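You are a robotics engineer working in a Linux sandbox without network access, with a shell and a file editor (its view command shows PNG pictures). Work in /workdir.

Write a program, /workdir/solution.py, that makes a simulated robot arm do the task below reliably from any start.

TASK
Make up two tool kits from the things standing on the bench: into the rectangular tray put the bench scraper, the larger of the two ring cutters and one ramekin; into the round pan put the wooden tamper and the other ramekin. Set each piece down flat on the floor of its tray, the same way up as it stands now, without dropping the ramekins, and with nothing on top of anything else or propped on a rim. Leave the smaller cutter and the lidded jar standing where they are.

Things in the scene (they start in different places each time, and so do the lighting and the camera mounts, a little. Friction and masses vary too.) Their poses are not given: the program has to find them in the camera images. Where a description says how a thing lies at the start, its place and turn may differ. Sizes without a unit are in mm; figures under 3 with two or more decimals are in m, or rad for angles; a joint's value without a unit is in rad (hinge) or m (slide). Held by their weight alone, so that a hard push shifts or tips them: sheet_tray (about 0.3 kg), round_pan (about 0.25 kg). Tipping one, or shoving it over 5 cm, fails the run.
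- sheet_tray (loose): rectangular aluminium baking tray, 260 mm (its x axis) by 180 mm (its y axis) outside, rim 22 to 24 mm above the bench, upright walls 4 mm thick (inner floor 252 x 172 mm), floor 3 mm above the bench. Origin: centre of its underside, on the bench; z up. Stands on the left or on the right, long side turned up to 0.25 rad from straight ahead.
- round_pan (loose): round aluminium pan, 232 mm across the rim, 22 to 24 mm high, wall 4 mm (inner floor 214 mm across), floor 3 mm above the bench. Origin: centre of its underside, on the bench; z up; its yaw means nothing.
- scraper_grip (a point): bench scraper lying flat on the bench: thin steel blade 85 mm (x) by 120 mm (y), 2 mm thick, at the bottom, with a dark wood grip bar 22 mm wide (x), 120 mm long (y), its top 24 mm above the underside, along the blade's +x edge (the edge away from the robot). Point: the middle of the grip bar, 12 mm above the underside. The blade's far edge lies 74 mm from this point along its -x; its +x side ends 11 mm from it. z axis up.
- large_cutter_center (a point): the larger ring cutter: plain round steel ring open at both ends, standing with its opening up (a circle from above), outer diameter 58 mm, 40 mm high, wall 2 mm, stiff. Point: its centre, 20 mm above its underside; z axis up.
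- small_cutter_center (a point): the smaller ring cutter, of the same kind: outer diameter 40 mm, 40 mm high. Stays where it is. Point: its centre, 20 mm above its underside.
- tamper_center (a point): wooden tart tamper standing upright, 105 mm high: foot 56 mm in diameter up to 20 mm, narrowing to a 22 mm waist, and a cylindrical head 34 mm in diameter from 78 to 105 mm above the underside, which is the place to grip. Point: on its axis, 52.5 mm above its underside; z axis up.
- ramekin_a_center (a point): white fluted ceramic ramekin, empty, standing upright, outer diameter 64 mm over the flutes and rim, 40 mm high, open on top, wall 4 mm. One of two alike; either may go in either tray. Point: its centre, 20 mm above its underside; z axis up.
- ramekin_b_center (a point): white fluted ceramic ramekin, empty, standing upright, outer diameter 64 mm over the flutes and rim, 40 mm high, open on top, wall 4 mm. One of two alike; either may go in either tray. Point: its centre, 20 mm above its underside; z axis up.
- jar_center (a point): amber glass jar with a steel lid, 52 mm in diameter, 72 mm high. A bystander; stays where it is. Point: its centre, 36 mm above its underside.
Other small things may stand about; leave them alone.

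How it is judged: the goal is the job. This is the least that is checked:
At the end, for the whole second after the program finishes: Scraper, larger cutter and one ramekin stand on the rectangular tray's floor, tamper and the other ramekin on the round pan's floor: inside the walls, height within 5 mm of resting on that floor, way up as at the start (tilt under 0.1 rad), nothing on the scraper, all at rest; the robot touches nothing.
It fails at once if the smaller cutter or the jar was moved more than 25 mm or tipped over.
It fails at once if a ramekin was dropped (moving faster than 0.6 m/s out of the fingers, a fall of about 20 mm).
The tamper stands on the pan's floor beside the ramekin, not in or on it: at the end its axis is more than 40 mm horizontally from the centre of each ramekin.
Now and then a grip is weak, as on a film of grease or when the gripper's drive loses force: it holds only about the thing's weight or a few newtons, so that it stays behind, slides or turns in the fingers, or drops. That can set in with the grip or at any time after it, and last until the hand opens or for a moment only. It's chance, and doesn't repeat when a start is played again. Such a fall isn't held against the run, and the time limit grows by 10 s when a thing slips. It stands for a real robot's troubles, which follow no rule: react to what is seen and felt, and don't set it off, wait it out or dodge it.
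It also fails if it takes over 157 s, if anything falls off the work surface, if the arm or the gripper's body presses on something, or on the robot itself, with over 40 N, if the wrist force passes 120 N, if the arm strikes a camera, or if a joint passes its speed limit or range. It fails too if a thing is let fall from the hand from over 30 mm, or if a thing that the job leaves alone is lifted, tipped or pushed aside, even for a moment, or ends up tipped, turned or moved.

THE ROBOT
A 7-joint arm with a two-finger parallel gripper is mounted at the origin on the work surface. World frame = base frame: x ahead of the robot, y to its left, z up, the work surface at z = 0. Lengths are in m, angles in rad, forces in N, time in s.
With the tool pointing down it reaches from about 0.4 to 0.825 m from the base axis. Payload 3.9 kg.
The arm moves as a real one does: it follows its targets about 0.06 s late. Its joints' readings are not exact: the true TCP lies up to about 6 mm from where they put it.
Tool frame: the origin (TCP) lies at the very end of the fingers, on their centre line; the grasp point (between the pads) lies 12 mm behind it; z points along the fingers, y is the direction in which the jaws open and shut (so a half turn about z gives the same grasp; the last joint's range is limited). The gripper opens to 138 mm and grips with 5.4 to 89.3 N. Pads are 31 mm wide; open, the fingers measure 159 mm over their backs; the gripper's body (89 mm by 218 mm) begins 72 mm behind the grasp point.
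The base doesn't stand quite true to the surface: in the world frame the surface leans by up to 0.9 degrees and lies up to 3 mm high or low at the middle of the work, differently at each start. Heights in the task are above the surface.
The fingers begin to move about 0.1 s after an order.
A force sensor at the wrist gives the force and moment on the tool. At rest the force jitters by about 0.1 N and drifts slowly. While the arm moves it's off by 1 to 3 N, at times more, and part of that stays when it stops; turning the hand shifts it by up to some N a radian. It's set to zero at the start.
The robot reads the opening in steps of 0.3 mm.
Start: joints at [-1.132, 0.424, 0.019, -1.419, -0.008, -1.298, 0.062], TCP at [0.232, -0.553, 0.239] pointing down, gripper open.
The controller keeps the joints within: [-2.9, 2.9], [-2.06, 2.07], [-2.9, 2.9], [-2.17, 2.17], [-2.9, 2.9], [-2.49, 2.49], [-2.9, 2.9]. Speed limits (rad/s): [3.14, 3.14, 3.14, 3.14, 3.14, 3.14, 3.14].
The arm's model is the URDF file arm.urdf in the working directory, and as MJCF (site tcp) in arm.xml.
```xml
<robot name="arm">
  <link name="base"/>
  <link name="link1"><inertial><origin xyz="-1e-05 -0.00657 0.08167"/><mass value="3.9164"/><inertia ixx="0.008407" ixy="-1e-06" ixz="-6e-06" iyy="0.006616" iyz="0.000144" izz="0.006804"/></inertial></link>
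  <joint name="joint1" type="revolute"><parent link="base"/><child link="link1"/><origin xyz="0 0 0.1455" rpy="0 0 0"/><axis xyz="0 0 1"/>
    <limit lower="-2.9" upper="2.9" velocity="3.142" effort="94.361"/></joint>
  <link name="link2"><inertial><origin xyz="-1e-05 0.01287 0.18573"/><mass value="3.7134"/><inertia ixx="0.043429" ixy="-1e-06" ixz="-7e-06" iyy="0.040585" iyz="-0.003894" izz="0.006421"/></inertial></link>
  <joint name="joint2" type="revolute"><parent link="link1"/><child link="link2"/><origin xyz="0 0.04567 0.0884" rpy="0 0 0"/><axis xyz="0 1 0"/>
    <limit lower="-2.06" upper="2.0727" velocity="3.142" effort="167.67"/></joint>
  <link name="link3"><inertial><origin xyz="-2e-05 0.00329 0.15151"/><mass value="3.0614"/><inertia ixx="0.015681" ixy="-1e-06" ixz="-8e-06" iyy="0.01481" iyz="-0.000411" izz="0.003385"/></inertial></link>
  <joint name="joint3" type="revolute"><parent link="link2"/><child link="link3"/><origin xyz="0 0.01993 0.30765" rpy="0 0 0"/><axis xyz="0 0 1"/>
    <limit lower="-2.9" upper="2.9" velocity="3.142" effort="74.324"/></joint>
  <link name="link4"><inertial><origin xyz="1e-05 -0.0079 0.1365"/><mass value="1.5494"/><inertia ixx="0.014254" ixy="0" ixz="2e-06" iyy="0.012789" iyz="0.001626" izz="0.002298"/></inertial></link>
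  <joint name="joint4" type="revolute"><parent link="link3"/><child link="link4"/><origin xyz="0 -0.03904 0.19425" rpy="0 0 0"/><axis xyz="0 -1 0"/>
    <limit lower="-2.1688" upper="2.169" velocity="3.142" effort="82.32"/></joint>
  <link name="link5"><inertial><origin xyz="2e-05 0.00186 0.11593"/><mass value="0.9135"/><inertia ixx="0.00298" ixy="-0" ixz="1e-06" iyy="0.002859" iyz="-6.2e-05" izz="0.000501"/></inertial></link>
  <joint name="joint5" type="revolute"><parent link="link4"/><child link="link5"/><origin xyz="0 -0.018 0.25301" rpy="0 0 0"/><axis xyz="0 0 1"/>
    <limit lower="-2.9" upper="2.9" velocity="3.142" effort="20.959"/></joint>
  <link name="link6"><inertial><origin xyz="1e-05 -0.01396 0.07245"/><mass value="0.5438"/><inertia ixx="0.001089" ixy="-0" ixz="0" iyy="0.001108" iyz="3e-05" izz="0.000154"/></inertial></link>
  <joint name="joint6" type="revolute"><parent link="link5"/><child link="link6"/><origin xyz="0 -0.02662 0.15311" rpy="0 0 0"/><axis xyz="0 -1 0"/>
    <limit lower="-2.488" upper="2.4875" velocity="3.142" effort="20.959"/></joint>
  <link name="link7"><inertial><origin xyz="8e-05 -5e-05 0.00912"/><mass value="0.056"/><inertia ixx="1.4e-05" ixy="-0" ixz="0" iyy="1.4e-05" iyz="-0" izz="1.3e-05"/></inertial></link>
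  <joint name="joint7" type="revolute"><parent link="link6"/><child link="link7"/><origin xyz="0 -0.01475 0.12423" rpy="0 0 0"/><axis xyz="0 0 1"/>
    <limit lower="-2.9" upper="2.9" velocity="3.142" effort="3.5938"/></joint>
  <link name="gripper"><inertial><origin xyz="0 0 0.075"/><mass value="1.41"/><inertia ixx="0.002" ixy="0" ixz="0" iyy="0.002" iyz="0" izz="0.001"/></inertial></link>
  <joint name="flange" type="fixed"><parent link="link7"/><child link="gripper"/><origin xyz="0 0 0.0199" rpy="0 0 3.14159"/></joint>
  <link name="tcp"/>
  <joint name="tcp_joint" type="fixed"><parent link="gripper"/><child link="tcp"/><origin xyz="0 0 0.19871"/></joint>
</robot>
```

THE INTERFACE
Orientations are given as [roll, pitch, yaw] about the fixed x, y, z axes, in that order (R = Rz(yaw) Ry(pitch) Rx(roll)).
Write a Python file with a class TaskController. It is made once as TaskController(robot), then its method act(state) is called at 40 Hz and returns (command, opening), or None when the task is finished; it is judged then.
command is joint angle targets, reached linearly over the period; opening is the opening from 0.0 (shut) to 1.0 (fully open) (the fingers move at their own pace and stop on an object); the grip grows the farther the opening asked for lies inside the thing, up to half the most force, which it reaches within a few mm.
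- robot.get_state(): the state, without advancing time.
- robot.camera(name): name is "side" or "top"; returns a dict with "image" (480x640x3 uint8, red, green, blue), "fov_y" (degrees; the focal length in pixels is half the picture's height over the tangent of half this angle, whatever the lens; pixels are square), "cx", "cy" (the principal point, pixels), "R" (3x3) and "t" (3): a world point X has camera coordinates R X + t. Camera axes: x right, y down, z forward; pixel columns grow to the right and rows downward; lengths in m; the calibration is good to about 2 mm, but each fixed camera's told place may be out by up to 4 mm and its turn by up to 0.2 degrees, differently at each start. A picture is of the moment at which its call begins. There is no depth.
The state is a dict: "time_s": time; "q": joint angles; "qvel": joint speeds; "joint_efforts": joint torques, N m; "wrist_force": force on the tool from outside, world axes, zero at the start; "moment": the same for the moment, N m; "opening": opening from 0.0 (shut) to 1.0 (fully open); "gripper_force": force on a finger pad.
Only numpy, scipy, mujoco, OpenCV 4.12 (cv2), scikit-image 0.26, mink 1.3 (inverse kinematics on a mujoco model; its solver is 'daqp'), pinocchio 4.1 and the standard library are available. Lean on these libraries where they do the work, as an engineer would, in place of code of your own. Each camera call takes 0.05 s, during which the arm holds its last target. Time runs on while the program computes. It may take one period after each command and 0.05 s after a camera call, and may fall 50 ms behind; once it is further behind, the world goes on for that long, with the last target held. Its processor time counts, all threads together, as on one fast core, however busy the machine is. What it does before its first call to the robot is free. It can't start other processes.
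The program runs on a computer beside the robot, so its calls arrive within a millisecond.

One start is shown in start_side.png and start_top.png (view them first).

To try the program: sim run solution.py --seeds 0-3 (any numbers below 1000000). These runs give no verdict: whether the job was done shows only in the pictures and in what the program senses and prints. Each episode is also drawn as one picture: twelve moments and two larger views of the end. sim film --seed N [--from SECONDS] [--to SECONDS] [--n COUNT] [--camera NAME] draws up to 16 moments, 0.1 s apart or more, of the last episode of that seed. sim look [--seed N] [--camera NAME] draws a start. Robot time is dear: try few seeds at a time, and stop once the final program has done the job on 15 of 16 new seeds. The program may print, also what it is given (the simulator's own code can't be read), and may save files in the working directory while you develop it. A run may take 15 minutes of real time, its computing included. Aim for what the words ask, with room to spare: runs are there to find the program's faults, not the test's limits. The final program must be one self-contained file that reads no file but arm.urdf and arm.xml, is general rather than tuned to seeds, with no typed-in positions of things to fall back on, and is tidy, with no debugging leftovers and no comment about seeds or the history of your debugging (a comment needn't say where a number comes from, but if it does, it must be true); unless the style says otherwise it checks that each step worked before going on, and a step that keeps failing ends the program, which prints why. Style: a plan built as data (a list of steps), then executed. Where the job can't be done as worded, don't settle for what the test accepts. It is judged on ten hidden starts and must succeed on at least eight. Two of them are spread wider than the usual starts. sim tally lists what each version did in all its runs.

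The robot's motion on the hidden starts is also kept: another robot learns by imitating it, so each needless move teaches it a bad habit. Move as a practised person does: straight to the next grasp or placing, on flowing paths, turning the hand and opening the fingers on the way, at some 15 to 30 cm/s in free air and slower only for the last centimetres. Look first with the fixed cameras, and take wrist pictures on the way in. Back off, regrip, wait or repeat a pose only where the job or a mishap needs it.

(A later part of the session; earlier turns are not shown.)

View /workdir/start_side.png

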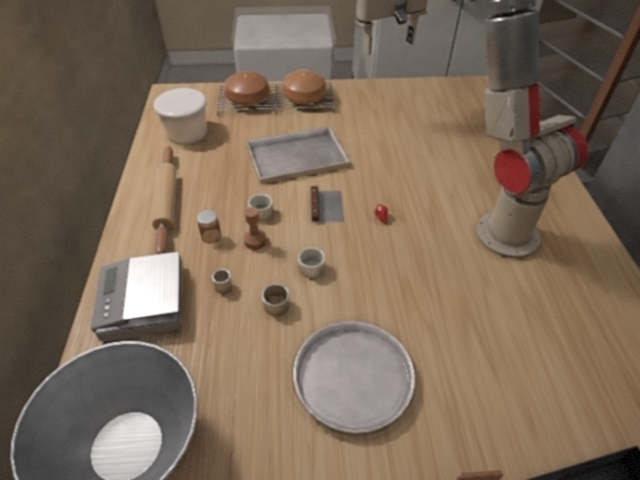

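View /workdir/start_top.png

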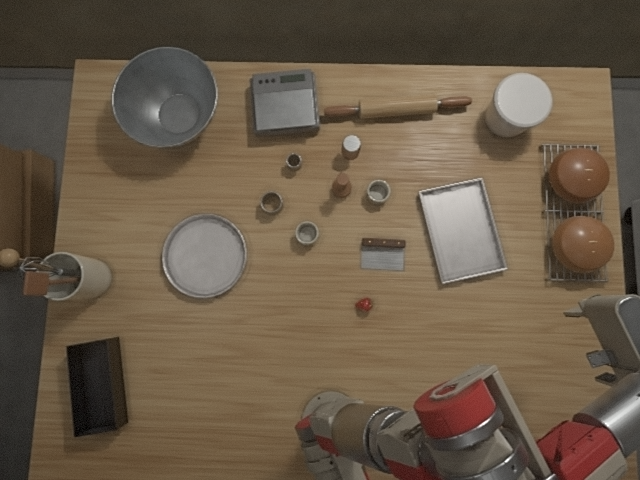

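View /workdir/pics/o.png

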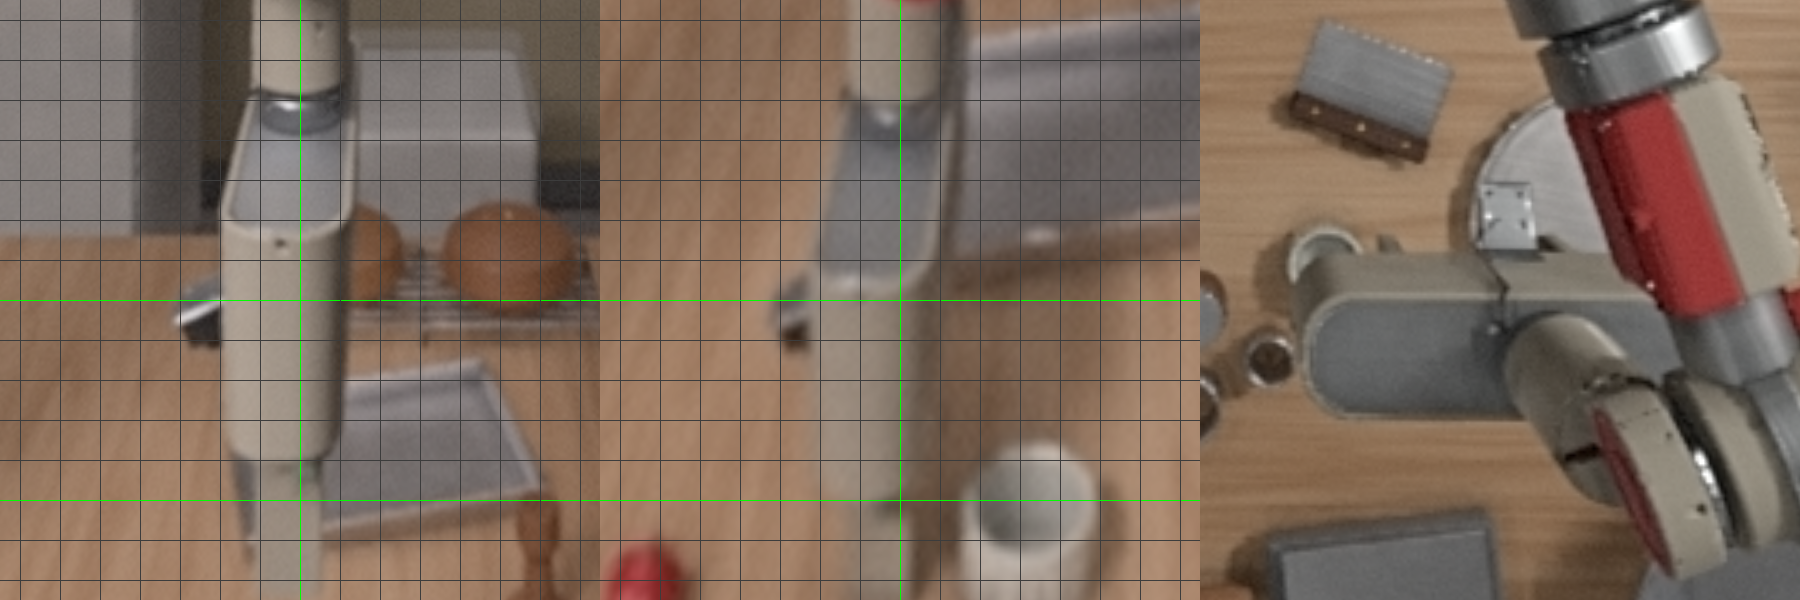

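```bash
cd /workdir; sed -i 's/^BODY = .*/BODY = (Outline(0.078, 0, 0.030, 0.109), Outline(0.078, 0, 0.017, 0.018, -0.046))/' solution.py
python dev/off.py "range(24)" | cut -d']' -f2
cat > dev/wrap_tail.py <<'E'

import pickle as _p, hashlib as _h
_Base=TaskController
class TaskController(_Base):
    def __init__(s,robot):
        s.log=[];s.shots=[];s.cur='look';s.tag=None
        outer=s
        class R:
            def camera(_,n):
                c=robot.camera(n); outer.shots.append((n,c,outer.state))
                if outer.tag is None: outer.tag=_h.md5(c['t'].tobytes()).hexdigest()[:6]; print('TAG',outer.tag)
                return c
        super().__init__(R())
        for n in [n for n in('reach','grip','carry','release','inspect','recover','lower') if hasattr(s,n)]:
            def w(*a,_n=n,_f=getattr(s,n)):
                s.cur=_n; t0=s.state['time_s']; st=a[0] if a and isinstance(a[0],Step) else None
                try: yield from _f(*a)
                finally: s.dump()
                if st is not None:
                    m=s.arm.pose(s.state['q'])
                    if _n=='carry' or (_n=='reach' and st.piece.kind is SCRAPER): print(f"  {_n} {st.piece.kind.name} t={s.state['time_s']:.1f} dz={1e3*(s.hand()[2]-st.path[-1,2]):.1f} w={s.width()*1e3:.1f} F={s.state['gripper_force']:.0f}")
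            setattr(s,n,w)
        _r=Scene.relocate
    def dump(s):
        if s.cur in('inspect','recover'): _p.dump((s.log,s.shots,[(t.kind.name,t.xy,t.yaw) for t in s.scene.things]),open(f'/workdir/data/run_{s.tag}.pkl','wb'))
    def act(s,st):
        c=super().act(st)
        if c is None: s.cur='inspect'; s.dump()
        else: s.log.append((s.cur,st,s.pose.copy(),s.arm.pose(st['q']),s.opening))
        return c
_search=Scene.search
def _s(self,kind,grid,*a,**k):
    r=_search(self,kind,grid,*a,**k)
    if grid is not WORK_AREA:
        c=np.array([grid.x,grid.y])+grid.cell*(grid.rows//2); print(f'  seen {kind.name} n={grid.rows} score {r[1]:.2f}/{kind.least_score} off {((r[0].xy-c)*1e3).round(1)}')
    return r
Scene.search=_s
E
cat > dev/go.sh <<'E'
cat solution.py dev/wrap_tail.py > dev/logged.py; sim run dev/logged.py --seeds $1
E
sh dev/go.sh 0-1
```

```text
 1464 ram h235 y-1.8 c42 > h63 y-1.8 c19 tam h114 y-1.8 c7 > h123 y-1.8 c49 ram h132 y-1.4 c7 > h67 y-1.4 c16 scr h79 y-1.9 c7 > h63 y-1.8 c37 lar h83 y-0.8 c3 > h82 y-1.6 c22
 1503 ram h230 y-2.0 c19 > h64 y-2.1 c18 tam h115 y-2.1 c6 > h126 y-2.1 c46 scr h120 y-1.4 c6 > h57 y-1.3 c25 ram h78 y-1.3 c3 > h63 y-1.3 c19 lar h63 y-1.3 c7 > h82 y-1.3 c27
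 1502 scr h238 y-1.5 c29 > h59 y-1.8 c29 ram h67 y-1.7 c3 > h63 y-1.7 c17 ram h82 y-1.3 c6 > h76 y-1.3 c26 tam h116 y-0.4 c7 > h123 y-0.4 c27 lar h113 y-1.7 c5 > h81 y-1.7 c23
 1492 ram h232 y-2.1 c42 > h68 y-2.1 c22 scr h66 y-1.5 c7 > h56 y-1.5 c31 lar h78 y-1.2 c3 > h78 y-1.4 c18 ram h86 y-1.4 c7 > h82 y-1.6 c17 tam h140 y-1.6 c7 > h142 y-1.6 c34
 1456 ram h232 y-2.4 c17 > h63 y-2.4 c17 tam h130 y-2.4 c6 > h125 y-2.4 c42 scr h146 y-1.3 c7 > h64 y-1.8 c22 lar h70 y-1.8 c3 > h78 y-1.8 c27 ram h84 y-0.9 c7 > h81 y-1.3 c15
 1596 scr h235 y-1.5 c21 > h65 y-1.7 c35 tam h140 y-1.7 c3 > h123 y-1.7 c27 ram h145 y-0.9 c7 > h68 y-0.8 c16 ram h71 y-0.8 c6 > h82 y-1.7 c19 lar h89 y-1.7 c7 > h64 y-1.7 c16
 1405 tam h230 y-1.2 c20 > h123 y-1.2 c32 scr h118 y-1.7 c5 > h117 y-1.6 c25 ram h80 y-2.4 c3 > h64 y-1.7 c17 ram h80 y-2.2 c7 > h76 y-2.2 c16 lar h73 y-1.7 c6 > h78 y-1.7 c23
 1440 scr h232 y-2.1 c10 > h65 y-1.7 c11 lar h71 y-1.6 c3 > h78 y-1.6 c23 tam h115 y-1.6 c7 > h123 y-1.6 c53 ram h144 y-0.9 c7 > h67 y-0.9 c16 ram h80 y-1.7 c6 > h101 y-1.7 c19
 1358 scr h238 y-2.0 c42 > h56 y-1.4 c31 tam h118 y-1.4 c3 > h122 y-1.4 c53 ram h120 y-1.7 c6 > h67 y-1.0 c16 lar h85 y-1.0 c7 > h63 y-1.4 c19 ram h93 y-1.4 c7 > h83 y-1.4 c21
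 1479 ram h235 y-2.0 c31 > h62 y-2.0 c25 ram h63 y-1.4 c6 > h164 y-1.4 c19 tam h116 y-1.4 c7 > h127 y-1.4 c29 lar h145 y-1.4 c7 > h83 y-1.4 c30 scr h70 y-1.5 c6 > h56 y-1.4 c27
 1512 ram h232 y-1.2 c18 > h62 y-1.8 c23 lar h75 y-1.8 c6 > h64 y-1.7 c19 tam h117 y-0.5 c7 > h127 y-0.5 c29 ram h144 y-1.4 c7 > h81 y-1.4 c21 scr h67 y-1.3 c7 > h73 y-1.8 c18
 1357 ram h235 y-2.1 c48 > h63 y-2.1 c26 tam h116 y-2.1 c6 > h124 y-2.1 c47 scr h117 y-2.0 c7 > h58 y-1.8 c31 ram h91 y-1.8 c3 > h108 y-1.8 c19 lar h91 y-1.8 c7 > h77 y-1.8 c16
 1440 tam h229 y-1.2 c26 > h123 y-1.2 c28 scr h137 y-1.2 c7 > h58 y-1.7 c33 ram h80 y-1.7 c3 > h62 y-1.7 c18 ram h79 y-0.8 c7 > h69 y-0.8 c16 lar h79 y-1.7 c6 > h114 y-1.7 c27
 1533 tam h235 y-1.2 c36 > h123 y-1.2 c37 ram h119 y-0.9 c6 > h70 y-0.9 c16 scr h64 y-1.6 c6 > h59 y-1.7 c34 ram h95 y-1.7 c3 > h63 y-1.7 c18 lar h92 y-1.7 c7 > h77 y-1.7 c17
 1432 ram h230 y-2.0 c32 > h63 y-2.0 c24 tam h117 y-2.0 c6 > h126 y-2.0 c41 scr h119 y-1.9 c5 > h56 y-1.4 c31 lar h79 y-1.6 c3 > h63 y-1.4 c17 ram h82 y-2.2 c6 > h82 y-1.4 c24
 1312 tam h230 y-1.2 c36 > h123 y-1.2 c37 scr h118 y-1.2 c6 > h57 y-1.8 c32 ram h83 y-1.3 c3 > h87 y-1.3 c16 lar h100 y-1.6 c7 > h81 y-1.6 c22 ram h66 y-1.8 c7 > h95 y-1.8 c19
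 1439 ram h235 y-2.1 c18 > h63 y-2.1 c18 tam h117 y-2.1 c6 > h126 y-2.1 c47 lar h118 y-1.7 c6 > h76 y-1.7 c21 ram h74 y-1.7 c7 > h78 y-1.7 c30 scr h66 y-1.1 c6 > h61 y-1.7 c18
 1527 ram h235 y-1.7 c33 > h125 y-1.7 c17 lar h74 y-1.7 c7 > h78 y-1.7 c25 tam h141 y-2.4 c7 > h123 y-2.4 c32 ram h135 y-2.6 c7 > h70 y-2.6 c24 scr h74 y-1.5 c7 > h59 y-1.6 c22
 1557 scr h229 y1.7 c27 > h58 y1.4 c27 ram h79 y1.3 c3 > h63 y1.3 c17 ram h83 y1.2 c7 > h63 y1.2 c22 tam h129 y1.2 c6 > h127 y1.2 c46 lar h135 y1.3 c7 > h81 y1.3 c23
 1375 ram h230 y-2.1 c20 > h63 y-1.8 c19 tam h117 y-1.8 c6 > h123 y-1.8 c46 scr h120 y-1.9 c5 > h65 y-1.8 c21 ram h81 y-0.9 c3 > h76 y-0.9 c16 lar h82 y-1.7 c7 > h92 y-1.7 c18
 1460 scr h232 y-1.9 c42 > h56 y-1.6 c31 ram h84 y-1.2 c3 > h64 y-1.6 c18 tam h140 y-1.6 c7 > h136 y-1.6 c53 ram h119 y-0.8 c5 > h66 y-0.8 c16 lar h84 y-2.2 c7 > h95 y-1.7 c17
 1391 tam h230 y-1.2 c52 > h123 y-1.2 c53 ram h146 y-0.9 c7 > h65 y-0.9 c16 lar h72 y-1.6 c6 > h64 y-1.8 c22 scr h74 y-1.6 c6 > h56 y-1.8 c29 ram h74 y-2.0 c3 > h82 y-1.8 c23
 1508 ram h230 y-2.0 c30 > h63 y-2.0 c25 tam h131 y-2.0 c7 > h127 y-2.0 c45 lar h118 y-1.7 c5 > h82 y-1.7 c23 scr h65 y-1.3 c7 > h58 y-1.5 c31 ram h78 y-1.6 c3 > h96 y-1.6 c19
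 1451 ram h230 y-1.4 c28 > h108 y-1.3 c24 tam h115 y-0.7 c6 > h125 y-0.7 c26 scr h144 y-1.5 c7 > h58 y-1.8 c11 ram h80 y-1.7 c3 > h63 y-1.7 c18 lar h72 y-1.7 c6 > h82 y-1.7 c27
seed 0: ran (30.82 s, 1.02 s of it while the program computed)
  peaks (forces smoothed over 0.04 s; joint_speed as a share of its limit): {'wrist_N': 8.0, 'joint_speed': 0.33}
  printed:
    TAG 0b640e
      carry ramekin t=6.3 dz=3.0 w=61.7 F=45
      carry tamper t=12.0 dz=-0.3 w=33.0 F=45
      carry ramekin t=16.2 dz=0.2 w=61.7 F=45
      reach scraper t=18.3 dz=0.0 w=46.1 F=7
      carry scraper t=21.6 dz=1.1 w=21.9 F=57
      carry large cutter t=27.2 dz=1.8 w=57.9 F=45
      seen scraper n=17 score 2.28/1.4 off [-1.5  5.7]
      seen ramekin n=17 score 1.25/1.2 off [0.7 4.7]
      seen ramekin n=17 score 1.30/1.2 off [-3.  -3.3]
      seen tamper n=17 score 2.67/1.25 off [-1.6 -4.4]
      seen large cutter n=17 score 0.43/0.65 off [-0.5  3. ]
      seen large cutter n=125 score 0.43/0.65 off [-0.5  3. ]
    Giving up: the large cutter is not to be seen standing
seed 1: ran (34.77 s, 1.37 s of it while the program computed)
  peaks (forces smoothed over 0.04 s; joint_speed as a share of its limit): {'wrist_N': 6.9, 'joint_speed': 0.35}
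  printed:
    TAG 0d0b3c
      carry ramekin t=6.3 dz=3.6 w=60.2 F=45
      carry tamper t=10.5 dz=3.1 w=33.2 F=45
      reach scraper t=13.4 dz=0.0 w=40.0 F=4
    14.2 s: the scraper slipped out of the fingers
      seen scraper n=17 score 2.77/1.4 off [-5.2 -1.8]
      seen ramekin n=17 score 2.05/1.2 off [-1.   0.3]
      seen ramekin n=17 score 1.31/1.2 off [-2.1  7. ]
      seen tamper n=17 score 2.77/1.25 off [-4.9  5.6]
      seen large cutter n=17 score 1.15/0.65 off [-0.5 -0. ]
      carry ramekin t=20.5 dz=4.2 w=60.4 F=44
      reach scraper t=23.1 dz=0.0 w=46.1 F=4
      carry scraper t=25.7 dz=1.7 w=21.9 F=46
      carry large cutter t=31.4 dz=4.5 w=58.2 F=45
      seen scraper n=17 score 2.13/1.4 off [ -8.1 -11.5]
      seen ramekin n=17 score 1.42/1.2 off [-2.4 -0.4]
      seen ramekin n=17 score 1.25/1.2 off [-0.2  0.2]
      seen tamper n=17 score 2.56/1.25 off [-0.1  0.1]
      seen large cutter n=17 score 0.70/0.65 off [-3.2 -3.3]
    Both kits are made up.
seed 0 drawn, picture: /workdir/pics/film_28_0.png
seed 1 drawn, picture: /workdir/pics/film_28_1.png
2 run
```

View /workdir/pics/film_28_0.png

View /workdir/pics/film_28_1.png

```bash
cd /workdir; cat > dev/plot.py <<'E'
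import sys,pickle,numpy as np
np.set_printoptions(precision=1,suppress=True,linewidth=200)
log,shots,th=pickle.load(open(f'data/run_{sys.argv[1]}.pkl','rb'))
a,b=float(sys.argv[2]),float(sys.argv[3]);k=int(sys.argv[4]) if len(sys.argv)>4 else 1
for cur,st,c,m,o in log[::k]:
    if a<=st['time_s']<=b: print(f"{st['time_s']:.3f} {cur:8s}",c[:3]*1e3,(m-c)[:3]*1e3,f"o {o*1e3:.0f} {st['opening']*138:.1f} G {st['gripper_force']:.1f}",st['wrist_force'],(st['moment']*100))
E
python dev/plot.py 0d0b3c 12.9 14.5; echo;  python dev/plot.py 0d0b3c 3.2 4.6 2;echo;  python dev/plot.py 0d0b3c 5.8 7.2 2; sim tally
```

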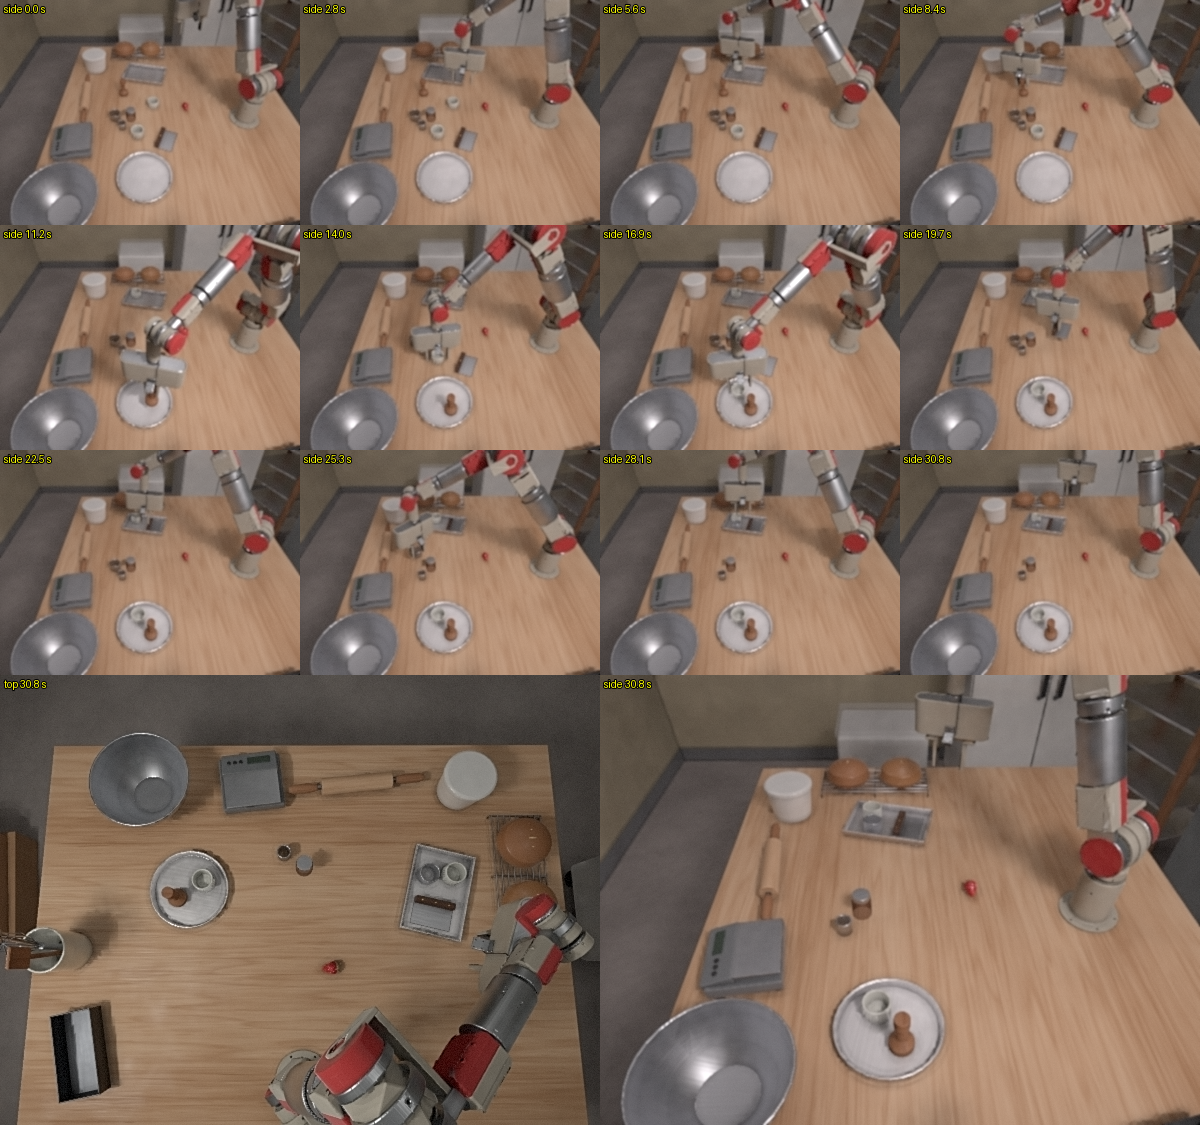

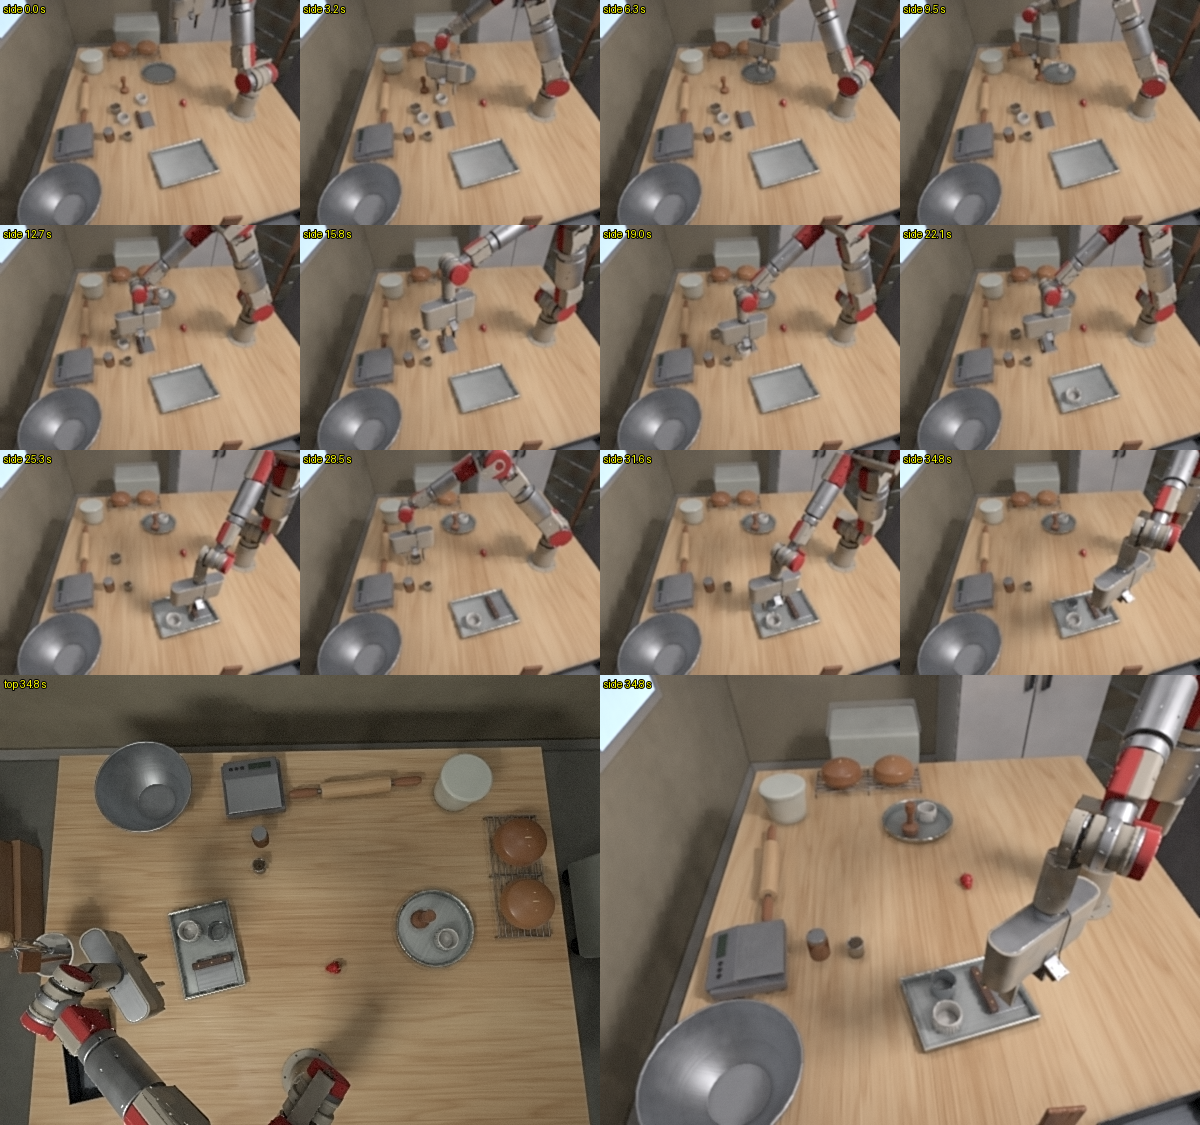

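```text
12.908 reach    [562.3  26.4  13.7] [2.9 3.8 6.2] o 40 40.0 G 0.0 [ 0.6 -0.2 -2.2] [ 1.7 -3.5 -0.4]
12.933 reach    [562.3  26.4  12.7] [2.  3.4 5.2] o 40 40.0 G 0.0 [ 0.6  0.  -1.7] [ 1.6 -4.  -1.4]
12.958 reach    [562.3  26.4  11.9] [1.1 2.9 4.3] o 40 40.0 G 0.0 [ 0.1  0.1 -1.5] [ 1.8 -3.6 -1.3]
12.983 reach    [562.3  26.4  11.2] [0.2 2.5 3.7] o 40 40.0 G 0.0 [-0.2 -1.2 -1.6] [ 0.   0.  -0.5]
13.008 reach    [562.3  26.4  10.6] [-0.2  2.3  3.1] o 40 40.0 G 0.0 [-0.7 -1.2 -1.8] [-1.1 -1.1 -0.8]
13.033 reach    [562.3  26.4  10. ] [-0.2  2.   2.7] o 40 40.0 G 0.0 [-0.9 -0.4 -1.4] [-0.6 -0.3 -0.8]
13.058 reach    [562.3  26.4   9.3] [0.1 1.9 2.6] o 40 40.0 G 0.0 [-0.2 -0.2 -1.8] [ 0.9 -5.7 -1.4]
13.083 reach    [562.3  26.4   8.7] [0.3 1.8 2.6] o 40 40.0 G 0.0 [-0.1  0.1 -1.6] [ 1.1 -6.9 -1.8]
13.108 reach    [562.3  26.4   8.1] [0.4 1.6 2.6] o 40 40.0 G 0.0 [-0.1  0.2 -1.1] [ 2.  -5.3 -1.3]
13.133 reach    [562.3  26.4   7.5] [0.4 1.5 2.5] o 40 40.0 G 0.0 [ 0.   0.  -0.9] [ 0.3 -4.8 -0.9]
13.158 reach    [562.3  26.4   6.8] [0.4 1.4 2.5] o 40 40.0 G 0.0 [-0.5 -0.3 -1.3] [ 1.3 -5.4 -0.8]
13.183 reach    [562.3  26.4   6.2] [0.3 1.4 2.4] o 40 40.0 G 0.0 [-0.2 -0.1 -1.3] [ 0.8 -5.3 -1.8]
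13.208 reach    [562.3  26.4   5.6] [0.3 1.3 2.3] o 40 40.0 G 0.0 [-0.2 -0.2 -1. ] [ 0.2 -4.  -1.4]
13.233 reach    [562.3  26.4   5. ] [0.2 1.2 2.2] o 40 40.0 G 0.0 [ 0.2 -0.3 -1.4] [ 0.9 -4.2 -2.3]
13.258 reach    [562.3  26.4   4.3] [0.2 1.1 2.2] o 40 40.0 G 0.0 [ 0.2  0.3 -1.6] [ 2.7 -4.3 -2.6]
13.283 reach    [562.3  26.4   3.7] [0.2 1.  2.2] o 40 40.0 G 0.0 [ 0.3  0.1 -1.5] [ 0.7 -4.9 -1.6]
13.308 reach    [562.3  26.4   3.1] [0.1 0.9 2.1] o 40 40.0 G 0.0 [ 0.2  0.2 -1.5] [ 2.7 -4.4 -2.4]
13.333 reach    [562.3  26.4   2.5] [0.1 0.7 2.1] o 40 40.0 G 0.0 [ 0.2 -0.1 -1.5] [ 1.8 -3.5 -0.8]
13.358 grip     [562.3  26.4   6.2] [ 0.1  0.6 -2. ] o 10 40.0 G 4.3 [-1.1  0.7  6.4] [ 8.8 44.3 -1.6]
13.383 grip     [562.3  26.4   6.2] [ 0.5  0.5 -2. ] o 10 40.0 G 4.2 [-0.1  0.1  5.9] [ 2.5 16.9 -1.4]
13.408 grip     [562.3  26.4   6.2] [ 0.5  0.5 -2. ] o 10 40.0 G 4.0 [-0.3  0.   6. ] [-3.7 18.  -0.4]
13.433 grip     [562.3  26.4   6.2] [ 0.4  0.5 -2. ] o 10 40.0 G 2.7 [ 0.4 -0.3  4.4] [-6.3  0.  -0.5]
13.458 grip     [562.3  26.4   6.2] [ 0.4  0.6 -2. ] o 10 40.0 G 3.1 [0.5 0.2 4.9] [ 5.5 -2.  -0.7]
13.483 grip     [562.3  26.4   6.2] [-0.3  0.4 -2.1] o 10 38.0 G 3.5 [-1.1 -0.3  5.9] [-3.  32.9 -3.1]
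13.508 grip     [562.3  26.4   6.2] [-1.6  0.1 -2.1] o 10 34.0 G 4.4 [-3.7 -0.7  7.4] [-18.1  72.2  -2.5]
13.533 grip     [562.3  26.4   6.2] [-0.9 -0.  -2. ] o 10 29.0 G 7.4 [-0.3 -0.7  2.6] [-12.7  14.5   0.1]
13.558 grip     [562.3  26.4   6.2] [ 0.4  0.1 -2. ] o 10 23.2 G 14.3 [ 1.8 -0.   6. ] [-7.4 17.3 -0.7]
13.583 carry    [562.3  26.4   6.8] [ 0.8  0.1 -2.5] o 10 21.9 G 58.2 [1.2 0.  4.9] [-3.2 11.2 -1.7]
13.608 carry    [562.3  26.4   7.3] [ 0.6  0.1 -3. ] o 10 21.9 G 57.5 [ 0.8 -0.2  2.8] [-4.1  6.6 -1.6]
13.633 carry    [562.3  26.4   8. ] [ 0.3  0.1 -3.8] o 10 21.9 G 58.2 [ 1.3 -0.1  4. ] [-8.8 14.9 -1.6]
13.658 carry    [562.3  26.4   9. ] [-0.   0.  -4.8] o 10 21.9 G 58.2 [1.8 0.2 3.9] [-7.8 10.2 -0.7]
13.683 carry    [562.3  26.4  10.3] [-0.3 -0.1 -6.1] o 10 21.9 G 57.1 [ 1.  -0.3  0.6] [-8.4  0.4 -0.4]
13.708 carry    [562.2  26.5  12. ] [-0.6 -0.2 -7.7] o 10 21.9 G 46.4 [ 0.3 -0.4 -2.8] [-3.4 -3.1  0.2]
13.733 carry    [562.1  26.7  14. ] [-1.  -0.4 -9.4] o 10 21.9 G 19.2 [-0.1 -0.1 -4.4] [ 3.5 -7.6 -2.3]
13.758 carry    [561.9  26.8  16.3] [ -1.5  -0.6 -11. ] o 10 21.9 G 12.7 [ 0.7 -0.3 -4.7] [  3.1 -11.5  -0.5]
13.783 carry    [561.6  27.2  18.9] [ -1.9  -1.2 -12.1] o 10 21.9 G 11.0 [ 0.2 -0.5 -4.1] [  5.1 -12.8  -0.6]
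13.808 carry    [561.1  27.8  21.8] [ -2.1  -2.  -13. ] o 10 21.9 G 10.5 [ 0.5 -1.  -4. ] [  3.  -11.3  -1. ]
13.833 carry    [560.3  28.8  24.8] [ -2.1  -3.  -13.6] o 10 21.9 G 10.3 [ 0.8 -0.6 -4.2] [  3.6 -13.7  -2. ]
13.858 carry    [559.3  30.   28. ] [ -1.9  -4.4 -14.2] o 10 21.9 G 10.3 [ 0.4 -0.2 -4.3] [  4.4 -13.6  -1.8]
13.883 carry    [557.9  31.7  31.2] [ -1.3  -6.3 -14.3] o 10 21.9 G 10.3 [ 0.6 -1.1 -3.4] [  2.4 -11.5  -0.7]
13.908 carry    [556.1  33.9  34.3] [ -0.3  -8.5 -14.2] o 10 21.9 G 10.2 [ 0.1 -0.7 -3.7] [ 0.8 -6.3 -0.7]
13.933 carry    [553.9  36.5  37.3] [  1.2 -11.1 -13.5] o 10 21.9 G 10.2 [-0.5 -0.3 -3.4] [ 0.3 -4.5 -0.8]
13.958 carry    [551.3  39.6  40. ] [  3.6 -14.1 -12.2] o 10 18.1 G 0.0 [-0.3  0.6 -2.6] [ 2.  -6.8 -2.3]
13.983 carry    [549.1  42.3  42.2] [  5.8 -16.8 -10.2] o 10 14.9 G 0.0 [ 0.  -1.  -1.5] [-7.  -6.4 -1.4]
14.008 carry    [547.3  44.6  44.1] [  7.7 -19.   -7.6] o 10 12.8 G 0.0 [ 1.2 -3.3 -1.8] [-16.9 -14.8  -2.2]
14.033 carry    [545.8  46.3  45.6] [  8.8 -19.7  -4.7] o 10 11.6 G 0.0 [ 1.1 -2.7 -0.3] [-14.  -17.3  -2.5]
14.058 carry    [544.7  47.7  46.7] [  8.8 -19.   -2.2] o 10 11.1 G 0.0 [ 0.3 -2.5  1. ] [-10.6  -9.1  -1.6]
14.083 carry    [543.9  48.6  47.5] [  7.9 -16.9  -0.3] o 10 10.6 G 0.0 [ 0.8 -1.9  0.8] [-8.3 -5.8 -1.4]
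14.108 carry    [543.6  49.   47.9] [  6.4 -13.5   1. ] o 10 10.3 G 0.0 [ 0.3 -2.3  0.4] [-12.1  -7.1  -1. ]
14.133 carry    [543.6  49.   47.9] [ 4.2 -9.1  1.9] o 10 10.3 G 0.0 [ 0.2 -1.7 -0.3] [-9.  -6.9 -1.6]
14.158 recover  [543.6  49.   47.9] [ 1.7 -4.   2.2] o 36 10.1 G 0.0 [-2.6  0.5  2.4] [-1.7 31.7 -0.4]
14.183 recover  [543.6  49.   47.9] [ 0.7 -0.3  2. ] o 36 10.1 G 0.0 [ 1.9 -2.2 -1.2] [-14.4 -10.9  -1.6]
14.208 recover  [543.6  49.   47.9] [-0.2  3.5  1.8] o 36 10.1 G 0.0 [-1.1 -3.3  0.2] [-25.4   4.5  -1. ]
14.233 recover  [543.6  49.   47.9] [-0.7  7.4  1.5] o 36 10.1 G 0.0 [-2.3  8.2 -0.5] [81.7 11.7 -1.5]
14.258 recover  [543.6  49.   47.9] [-0.4  7.7  1.3] o 36 10.1 G 0.0 [-0.8  3.  -1.1] [33.6  0.5 -0.8]
14.283 recover  [543.6  49.   47.9] [0.2 6.2 1.2] o 36 12.1 G 0.0 [-0.6  1.  -1.9] [14.4 -4.8  0.7]
14.308 recover  [543.6  49.   47.9] [0.6 4.4 1.3] o 36 15.9 G 0.0 [ 0.4 -2.6 -1.5] [-19.2 -11.1  -0.9]
14.333 recover  [543.6  49.   47.9] [0.8 3.1 1.4] o 36 21.1 G 0.0 [-0.7  1.6 -0.8] [21.2 -2.2 -2.5]
14.358 recover  [543.6  49.   47.9] [1.  1.3 1.3] o 36 26.7 G 0.0 [ 0.  -2.3 -1.1] [-17.2  -9.2  -0.5]
14.383 recover  [543.6  49.   47.9] [0.9 0.1 1.1] o 36 30.5 G 0.0 [-0.5  1.2 -1.6] [19.8 -4.1 -2.6]
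14.408 inspect  [543.6  49.   48.4] [ 0.8 -1.3  0.5] o 36 32.7 G 0.0 [ 0.  -1.  -2.1] [-5.4 -8.4 -1.6]
14.433 inspect  [543.6  49.   48.9] [ 0.4 -1.6  0.1] o 36 34.0 G 0.0 [-0.2 -1.  -2.1] [-7.  -6.3 -1.7]
14.458 inspect  [543.6  49.   49.6] [-0.2 -1.4 -0.5] o 36 34.7 G 0.0 [-0.2 -0.9 -1.1] [-10.4  -5.6  -1.9]
14.483 inspect  [543.6  49.   50.6] [-0.8 -0.6 -1.6] o 36 35.2 G 0.0 [-0.5 -1.2 -1.6] [-10.2  -6.1  -0.9]

3.233 reach    [ 534.8 -130.9   58. ] [-10.3  -5.3   9.1] o 88 88.1 G 0.0 [-1.3 -0.4 -2.2] [  0.4 -10.7  -3.2]
3.283 reach    [ 538.5 -125.8   51.5] [-7.9  0.1 10.7] o 88 88.1 G 0.0 [-1.9  0.5 -1.3] [ 6.4 -4.1 -2.7]
3.333 reach    [ 540.9 -122.6   44.5] [-5.4  3.6 11.8] o 88 88.1 G 0.0 [-2.4  1.9 -1.8] [ 23.6 -11.2  -3.8]
3.383 reach    [ 542.  -121.    37.8] [-3.5  3.7 11.7] o 88 88.1 G 0.0 [-2.4 -2.4 -1.5] [-6.2 -6.4 -4. ]
3.433 reach    [ 542.4 -120.5   31.7] [-1.8  5.1 10.5] o 88 88.1 G 0.0 [-2.3 -0.2 -1.7] [ 7.9 -2.  -3.2]
3.483 reach    [ 542.5 -120.4   26.7] [0.2 5.4 9.3] o 88 88.1 G 0.0 [-2.1  0.7 -2.7] [13.2 -4.1 -4.3]
3.533 reach    [ 542.5 -120.4   22.6] [2.2 3.7 8.3] o 88 88.1 G 0.0 [-4.  -1.2 -2.3] [-5.2 -3.7 -2.8]
3.583 reach    [ 542.5 -120.4   19.6] [4.  2.4 7.2] o 88 88.1 G 0.0 [-2.7 -1.1 -2.3] [-1.7 -3.2 -3.5]
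3.633 reach    [ 542.5 -120.4   17.7] [4.4 1.2 5.3] o 88 88.1 G 0.0 [-1.7 -0.9 -2.5] [-0.5 -9.  -4.4]
3.683 reach    [ 542.5 -120.4   16.7] [3.1 0.4 3.3] o 88 88.1 G 0.0 [-3.  -0.3 -3.2] [ 5.1 -1.6 -3.8]
3.733 reach    [ 542.5 -120.4   16.1] [ 1.6 -0.6  2. ] o 88 88.1 G 0.0 [-2.6 -0.3 -2.4] [ 2.2 -1.8 -2.9]
3.783 grip     [ 542.5 -120.4   16.1] [ 0.3 -1.5  1.1] o 52 88.1 G 0.0 [-2.6 -0.2 -1.8] [ 1.7 -0.8 -4.5]
3.833 grip     [ 542.5 -120.4   16.1] [-0.8 -2.4  0.6] o 52 88.1 G 0.0 [-2.9 -0.4 -2.3] [ 1.2 -1.8 -4. ]
3.883 grip     [ 542.5 -120.4   16.1] [-1.5 -3.4  0.6] o 52 88.1 G 0.0 [-3.1 -1.  -1.8] [-1.7  0.3 -5.4]
3.933 grip     [ 542.5 -120.4   16.1] [-1.2 -3.6  0.5] o 52 82.1 G 0.0 [-3.1 -0.8 -1.9] [-2.  -3.9 -3.8]
3.983 grip     [ 542.5 -120.4   16.1] [-0.6 -3.3  0.5] o 52 71.2 G 0.0 [-2.8 -0.6 -2. ] [-0.8 -4.8 -2.9]
4.033 carry    [ 542.5 -120.4   16.6] [ 0.4 -3.1 -0.1] o 52 60.2 G 42.6 [-3.5 -0.  -0.7] [-3.  -8.9 -5.7]
4.083 carry    [ 542.5 -120.4   17.9] [ 0.4 -2.8 -1.3] o 52 60.2 G 44.6 [-3.1 -0.7 -1.1] [-4.6 -2.7 -3.3]
4.133 carry    [ 542.5 -120.4   20.1] [ 0.5 -2.3 -3.6] o 52 60.2 G 44.6 [-2.6 -0.9 -1.6] [-4.3 -5.3 -5.1]
4.183 carry    [ 542.5 -120.4   23.9] [ 0.5 -1.8 -7.3] o 52 60.2 G 44.6 [-2.8 -0.9 -1.4] [-1.5 -5.5 -5.7]
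4.233 carry    [ 542.3 -120.7   28.9] [ -1.2  -0.7 -11.8] o 52 60.2 G 44.6 [-0.8 -1.1 -4.8] [  1.6 -20.6  -4.7]
4.283 carry    [ 541.7 -121.8   35. ] [ -4.6   1.3 -15. ] o 52 60.2 G 44.6 [-2.7 -0.2 -4.4] [ 3.7 -1.6 -4. ]
4.333 carry    [ 540.4 -124.5   41.8] [ -6.7   4.2 -16.6] o 52 60.2 G 44.6 [-4.8 -0.9 -2.4] [ 3.9 17.1 -4.9]
4.383 carry    [ 537.8 -129.4   48.5] [ -4.3   8.6 -16.3] o 52 60.2 G 44.6 [-3.7  0.2 -2.7] [ 6.5  6.8 -4.8]
4.433 carry    [ 534.1 -136.6   54.4] [  1.3  14.7 -13.7] o 52 60.2 G 44.6 [-2.6 -1.1 -1.9] [ 1.1 -4.6 -4.5]
4.483 carry    [ 529.4 -145.8   58.7] [  8.  22. -10.] o 52 60.2 G 44.6 [ 0.8  7.8 -2.6] [ 84.5 -42.6  -3.7]
4.533 carry    [ 523.8 -156.5   61.7] [10.8 22.3 -6.2] o 52 60.2 G 44.6 [ 0.2  1.1 -1. ] [ 18.1 -25.   -3. ]
4.583 carry    [ 517.6 -168.5   63.2] [11.  21.7 -2.9] o 52 60.2 G 44.6 [-2.1 -0.7 -1.1] [10.9 -2.5 -3.7]

5.833 carry    [ 388.4 -419.3   31.7] [0.2 0.7 8.3] o 52 60.2 G 44.6 [-3.6 -1.3 -3. ] [-4.9  3.3 -3.8]
5.883 carry    [ 388.1 -419.9   28.7] [ 0.3 -0.2  6.7] o 52 60.2 G 44.6 [-3.9 -0.7 -3.4] [-0.3  3.8 -4.2]
5.933 carry    [ 387.9 -420.1   26.7] [ 0.9 -1.   5.2] o 52 60.2 G 44.6 [-3.5 -0.7 -3.3] [-1.1 -0.4 -4.5]
5.983 carry    [ 387.9 -420.2   25.2] [ 1.4 -1.6  4.2] o 52 60.2 G 44.6 [-4.4 -1.3 -3.2] [-1.2 -0.4 -4.9]
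6.033 carry    [ 387.8 -420.3   23.9] [ 1.9 -1.9  3.7] o 52 60.2 G 44.6 [-3.5 -1.  -2.4] [ 0.8 -0.9 -4. ]
6.083 carry    [ 387.8 -420.4   22.7] [ 2.3 -2.3  3.8] o 52 60.2 G 44.6 [-2.8 -0.8 -2.3] [ 1.9 -1.8 -4.6]
6.133 carry    [ 387.8 -420.4   21.4] [ 2.6 -2.7  3.9] o 52 60.2 G 44.6 [-3.3 -0.4 -2.6] [ 3.   0.4 -3.8]
6.183 carry    [ 387.8 -420.4   20.2] [ 2.9 -3.   3.9] o 52 60.2 G 44.6 [-3.3 -0.8 -2.1] [-0.5 -2.9 -5.2]
6.233 carry    [ 387.8 -420.4   18.9] [ 2.6 -2.7  3.6] o 52 60.2 G 44.6 [-3.2 -0.4 -2.4] [-0.9 -4.6 -3.6]
6.283 release  [ 387.8 -420.4   21.9] [ 2.2 -2.5  0. ] o 78 60.2 G 44.6 [-2.  -0.9  7. ] [14.6  1.5 -4.7]
6.333 release  [ 387.8 -420.4   21.9] [ 2.2 -2.5  0. ] o 78 60.2 G 44.6 [-2.9 -0.4  3.6] [ 5.7 -2.3 -4.1]
6.383 release  [ 387.8 -420.4   21.9] [ 2.2 -2.4 -0.2] o 78 61.9 G 0.0 [-2.6 -1.6 -1.6] [-10.7 -14.   -4.8]
6.433 reach    [ 387.8 -420.4   22.4] [ 0.9 -1.3 -1.7] o 78 70.7 G 0.0 [-3.   0.1 -2.3] [ 3.  -0.4 -4.4]
6.483 reach    [ 387.9 -420.3   23.6] [-1.   0.3 -2.8] o 78 75.5 G 0.0 [-3.2 -0.7 -1.8] [ 2.9 -1.4 -4. ]
6.533 reach    [ 388.  -420.2   25.9] [-2.3  1.2 -5.2] o 78 77.0 G 0.0 [-3.4 -0.4 -2.2] [ 0.1 -1.4 -4.9]
6.583 reach    [ 388.2 -419.8   29.6] [-2.8  1.1 -8.8] o 78 77.8 G 0.0 [-3.2 -0.6 -2.7] [ 1.1 -2.3 -4.4]
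6.633 reach    [ 389.  -418.6   34.4] [ -3.5  -0.  -11.6] o 78 77.8 G 0.0 [-2.9 -0.8 -2.6] [ 1.2 -2.8 -4.1]
6.683 reach    [ 390.5 -416.4   40. ] [ -5.4  -2.1 -13.1] o 78 78.0 G 0.0 [-4.  -2.2 -1.8] [-7.3 -2.6 -4.9]
6.733 reach    [ 393.2 -412.6   45.8] [ -9.1  -3.5 -13.9] o 78 78.0 G 0.0 [-4.7 -2.6 -1.9] [-5.   5.9 -1.4]
6.783 reach    [ 397.3 -407.2   51.4] [-12.6  -5.  -13.1] o 78 78.0 G 0.0 [-5.4 -0.9 -2.7] [-6.2  7.3 -3.8]
6.833 reach    [ 402.9 -400.6   56.3] [-14.8  -7.5 -11.1] o 78 78.0 G 0.0 [-5.1 -0.8 -3.6] [-4.3  8.9 -4.3]
6.883 reach    [ 410.  -393.    60.5] [-15.5 -10.6  -8.7] o 78 78.0 G 0.0 [-3.8 -1.8 -1.5] [-8.6  3.8 -4.1]
6.933 reach    [ 418.7 -384.8   64.2] [-16.2 -12.5  -6.9] o 78 78.0 G 0.0 [-5.4 -1.3 -0.8] [-5.4  2.5 -3.4]
6.983 reach    [ 428.9 -376.4   67.3] [-17.9 -12.9  -5.7] o 78 78.0 G 0.0 [-4.3 -1.4 -1.2] [-1.7  2.2 -4.1]
7.033 reach    [ 440.  -368.3   70. ] [-20.  -12.1  -4.9] o 76 78.0 G 0.0 [-3.8 -0.9 -1.3] [-0.7  2.2 -3.5]
7.083 reach    [ 451.4 -360.7   72.8] [-21.1 -10.7  -4.8] o 74 78.0 G 0.0 [-4.4  0.1 -1.3] [ 5.9  6.  -4.4]
7.133 reach    [ 463.2 -353.8   75.9] [-21.2  -9.7  -4.3] o 72 77.5 G 0.0 [-4.1  1.3 -2. ] [ 6.4 -2.5 -4. ]
7.183 reach    [ 475.1 -347.2   79.1] [-20.9  -9.2  -2.3] o 69 76.3 G 0.0 [-5.1  0.5 -1.9] [ 5.5  3.8 -4.4]
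version 1, dev/capture.py: 24 runs, on seeds 0-23; peak wrist force 3 N, highest fall 0 mm, largest shift of a thing to be left alone 0 mm
version 2, dev/probe.py: 1 runs, on seeds 0; peak wrist force 44 N, highest fall 0 mm, largest shift of a thing to be left alone 0 mm
version 3, dev/probe.py: 1 runs, on seeds 0; peak wrist force 13 N, highest fall 0 mm, largest shift of a thing to be left alone 0 mm
version 4, dev/logged.py: 2 runs, on seeds 0-1; peak wrist force 8 N, highest fall 0 mm, largest shift of a thing to be left alone 0 mm
The program as it stands hasn't run.
```

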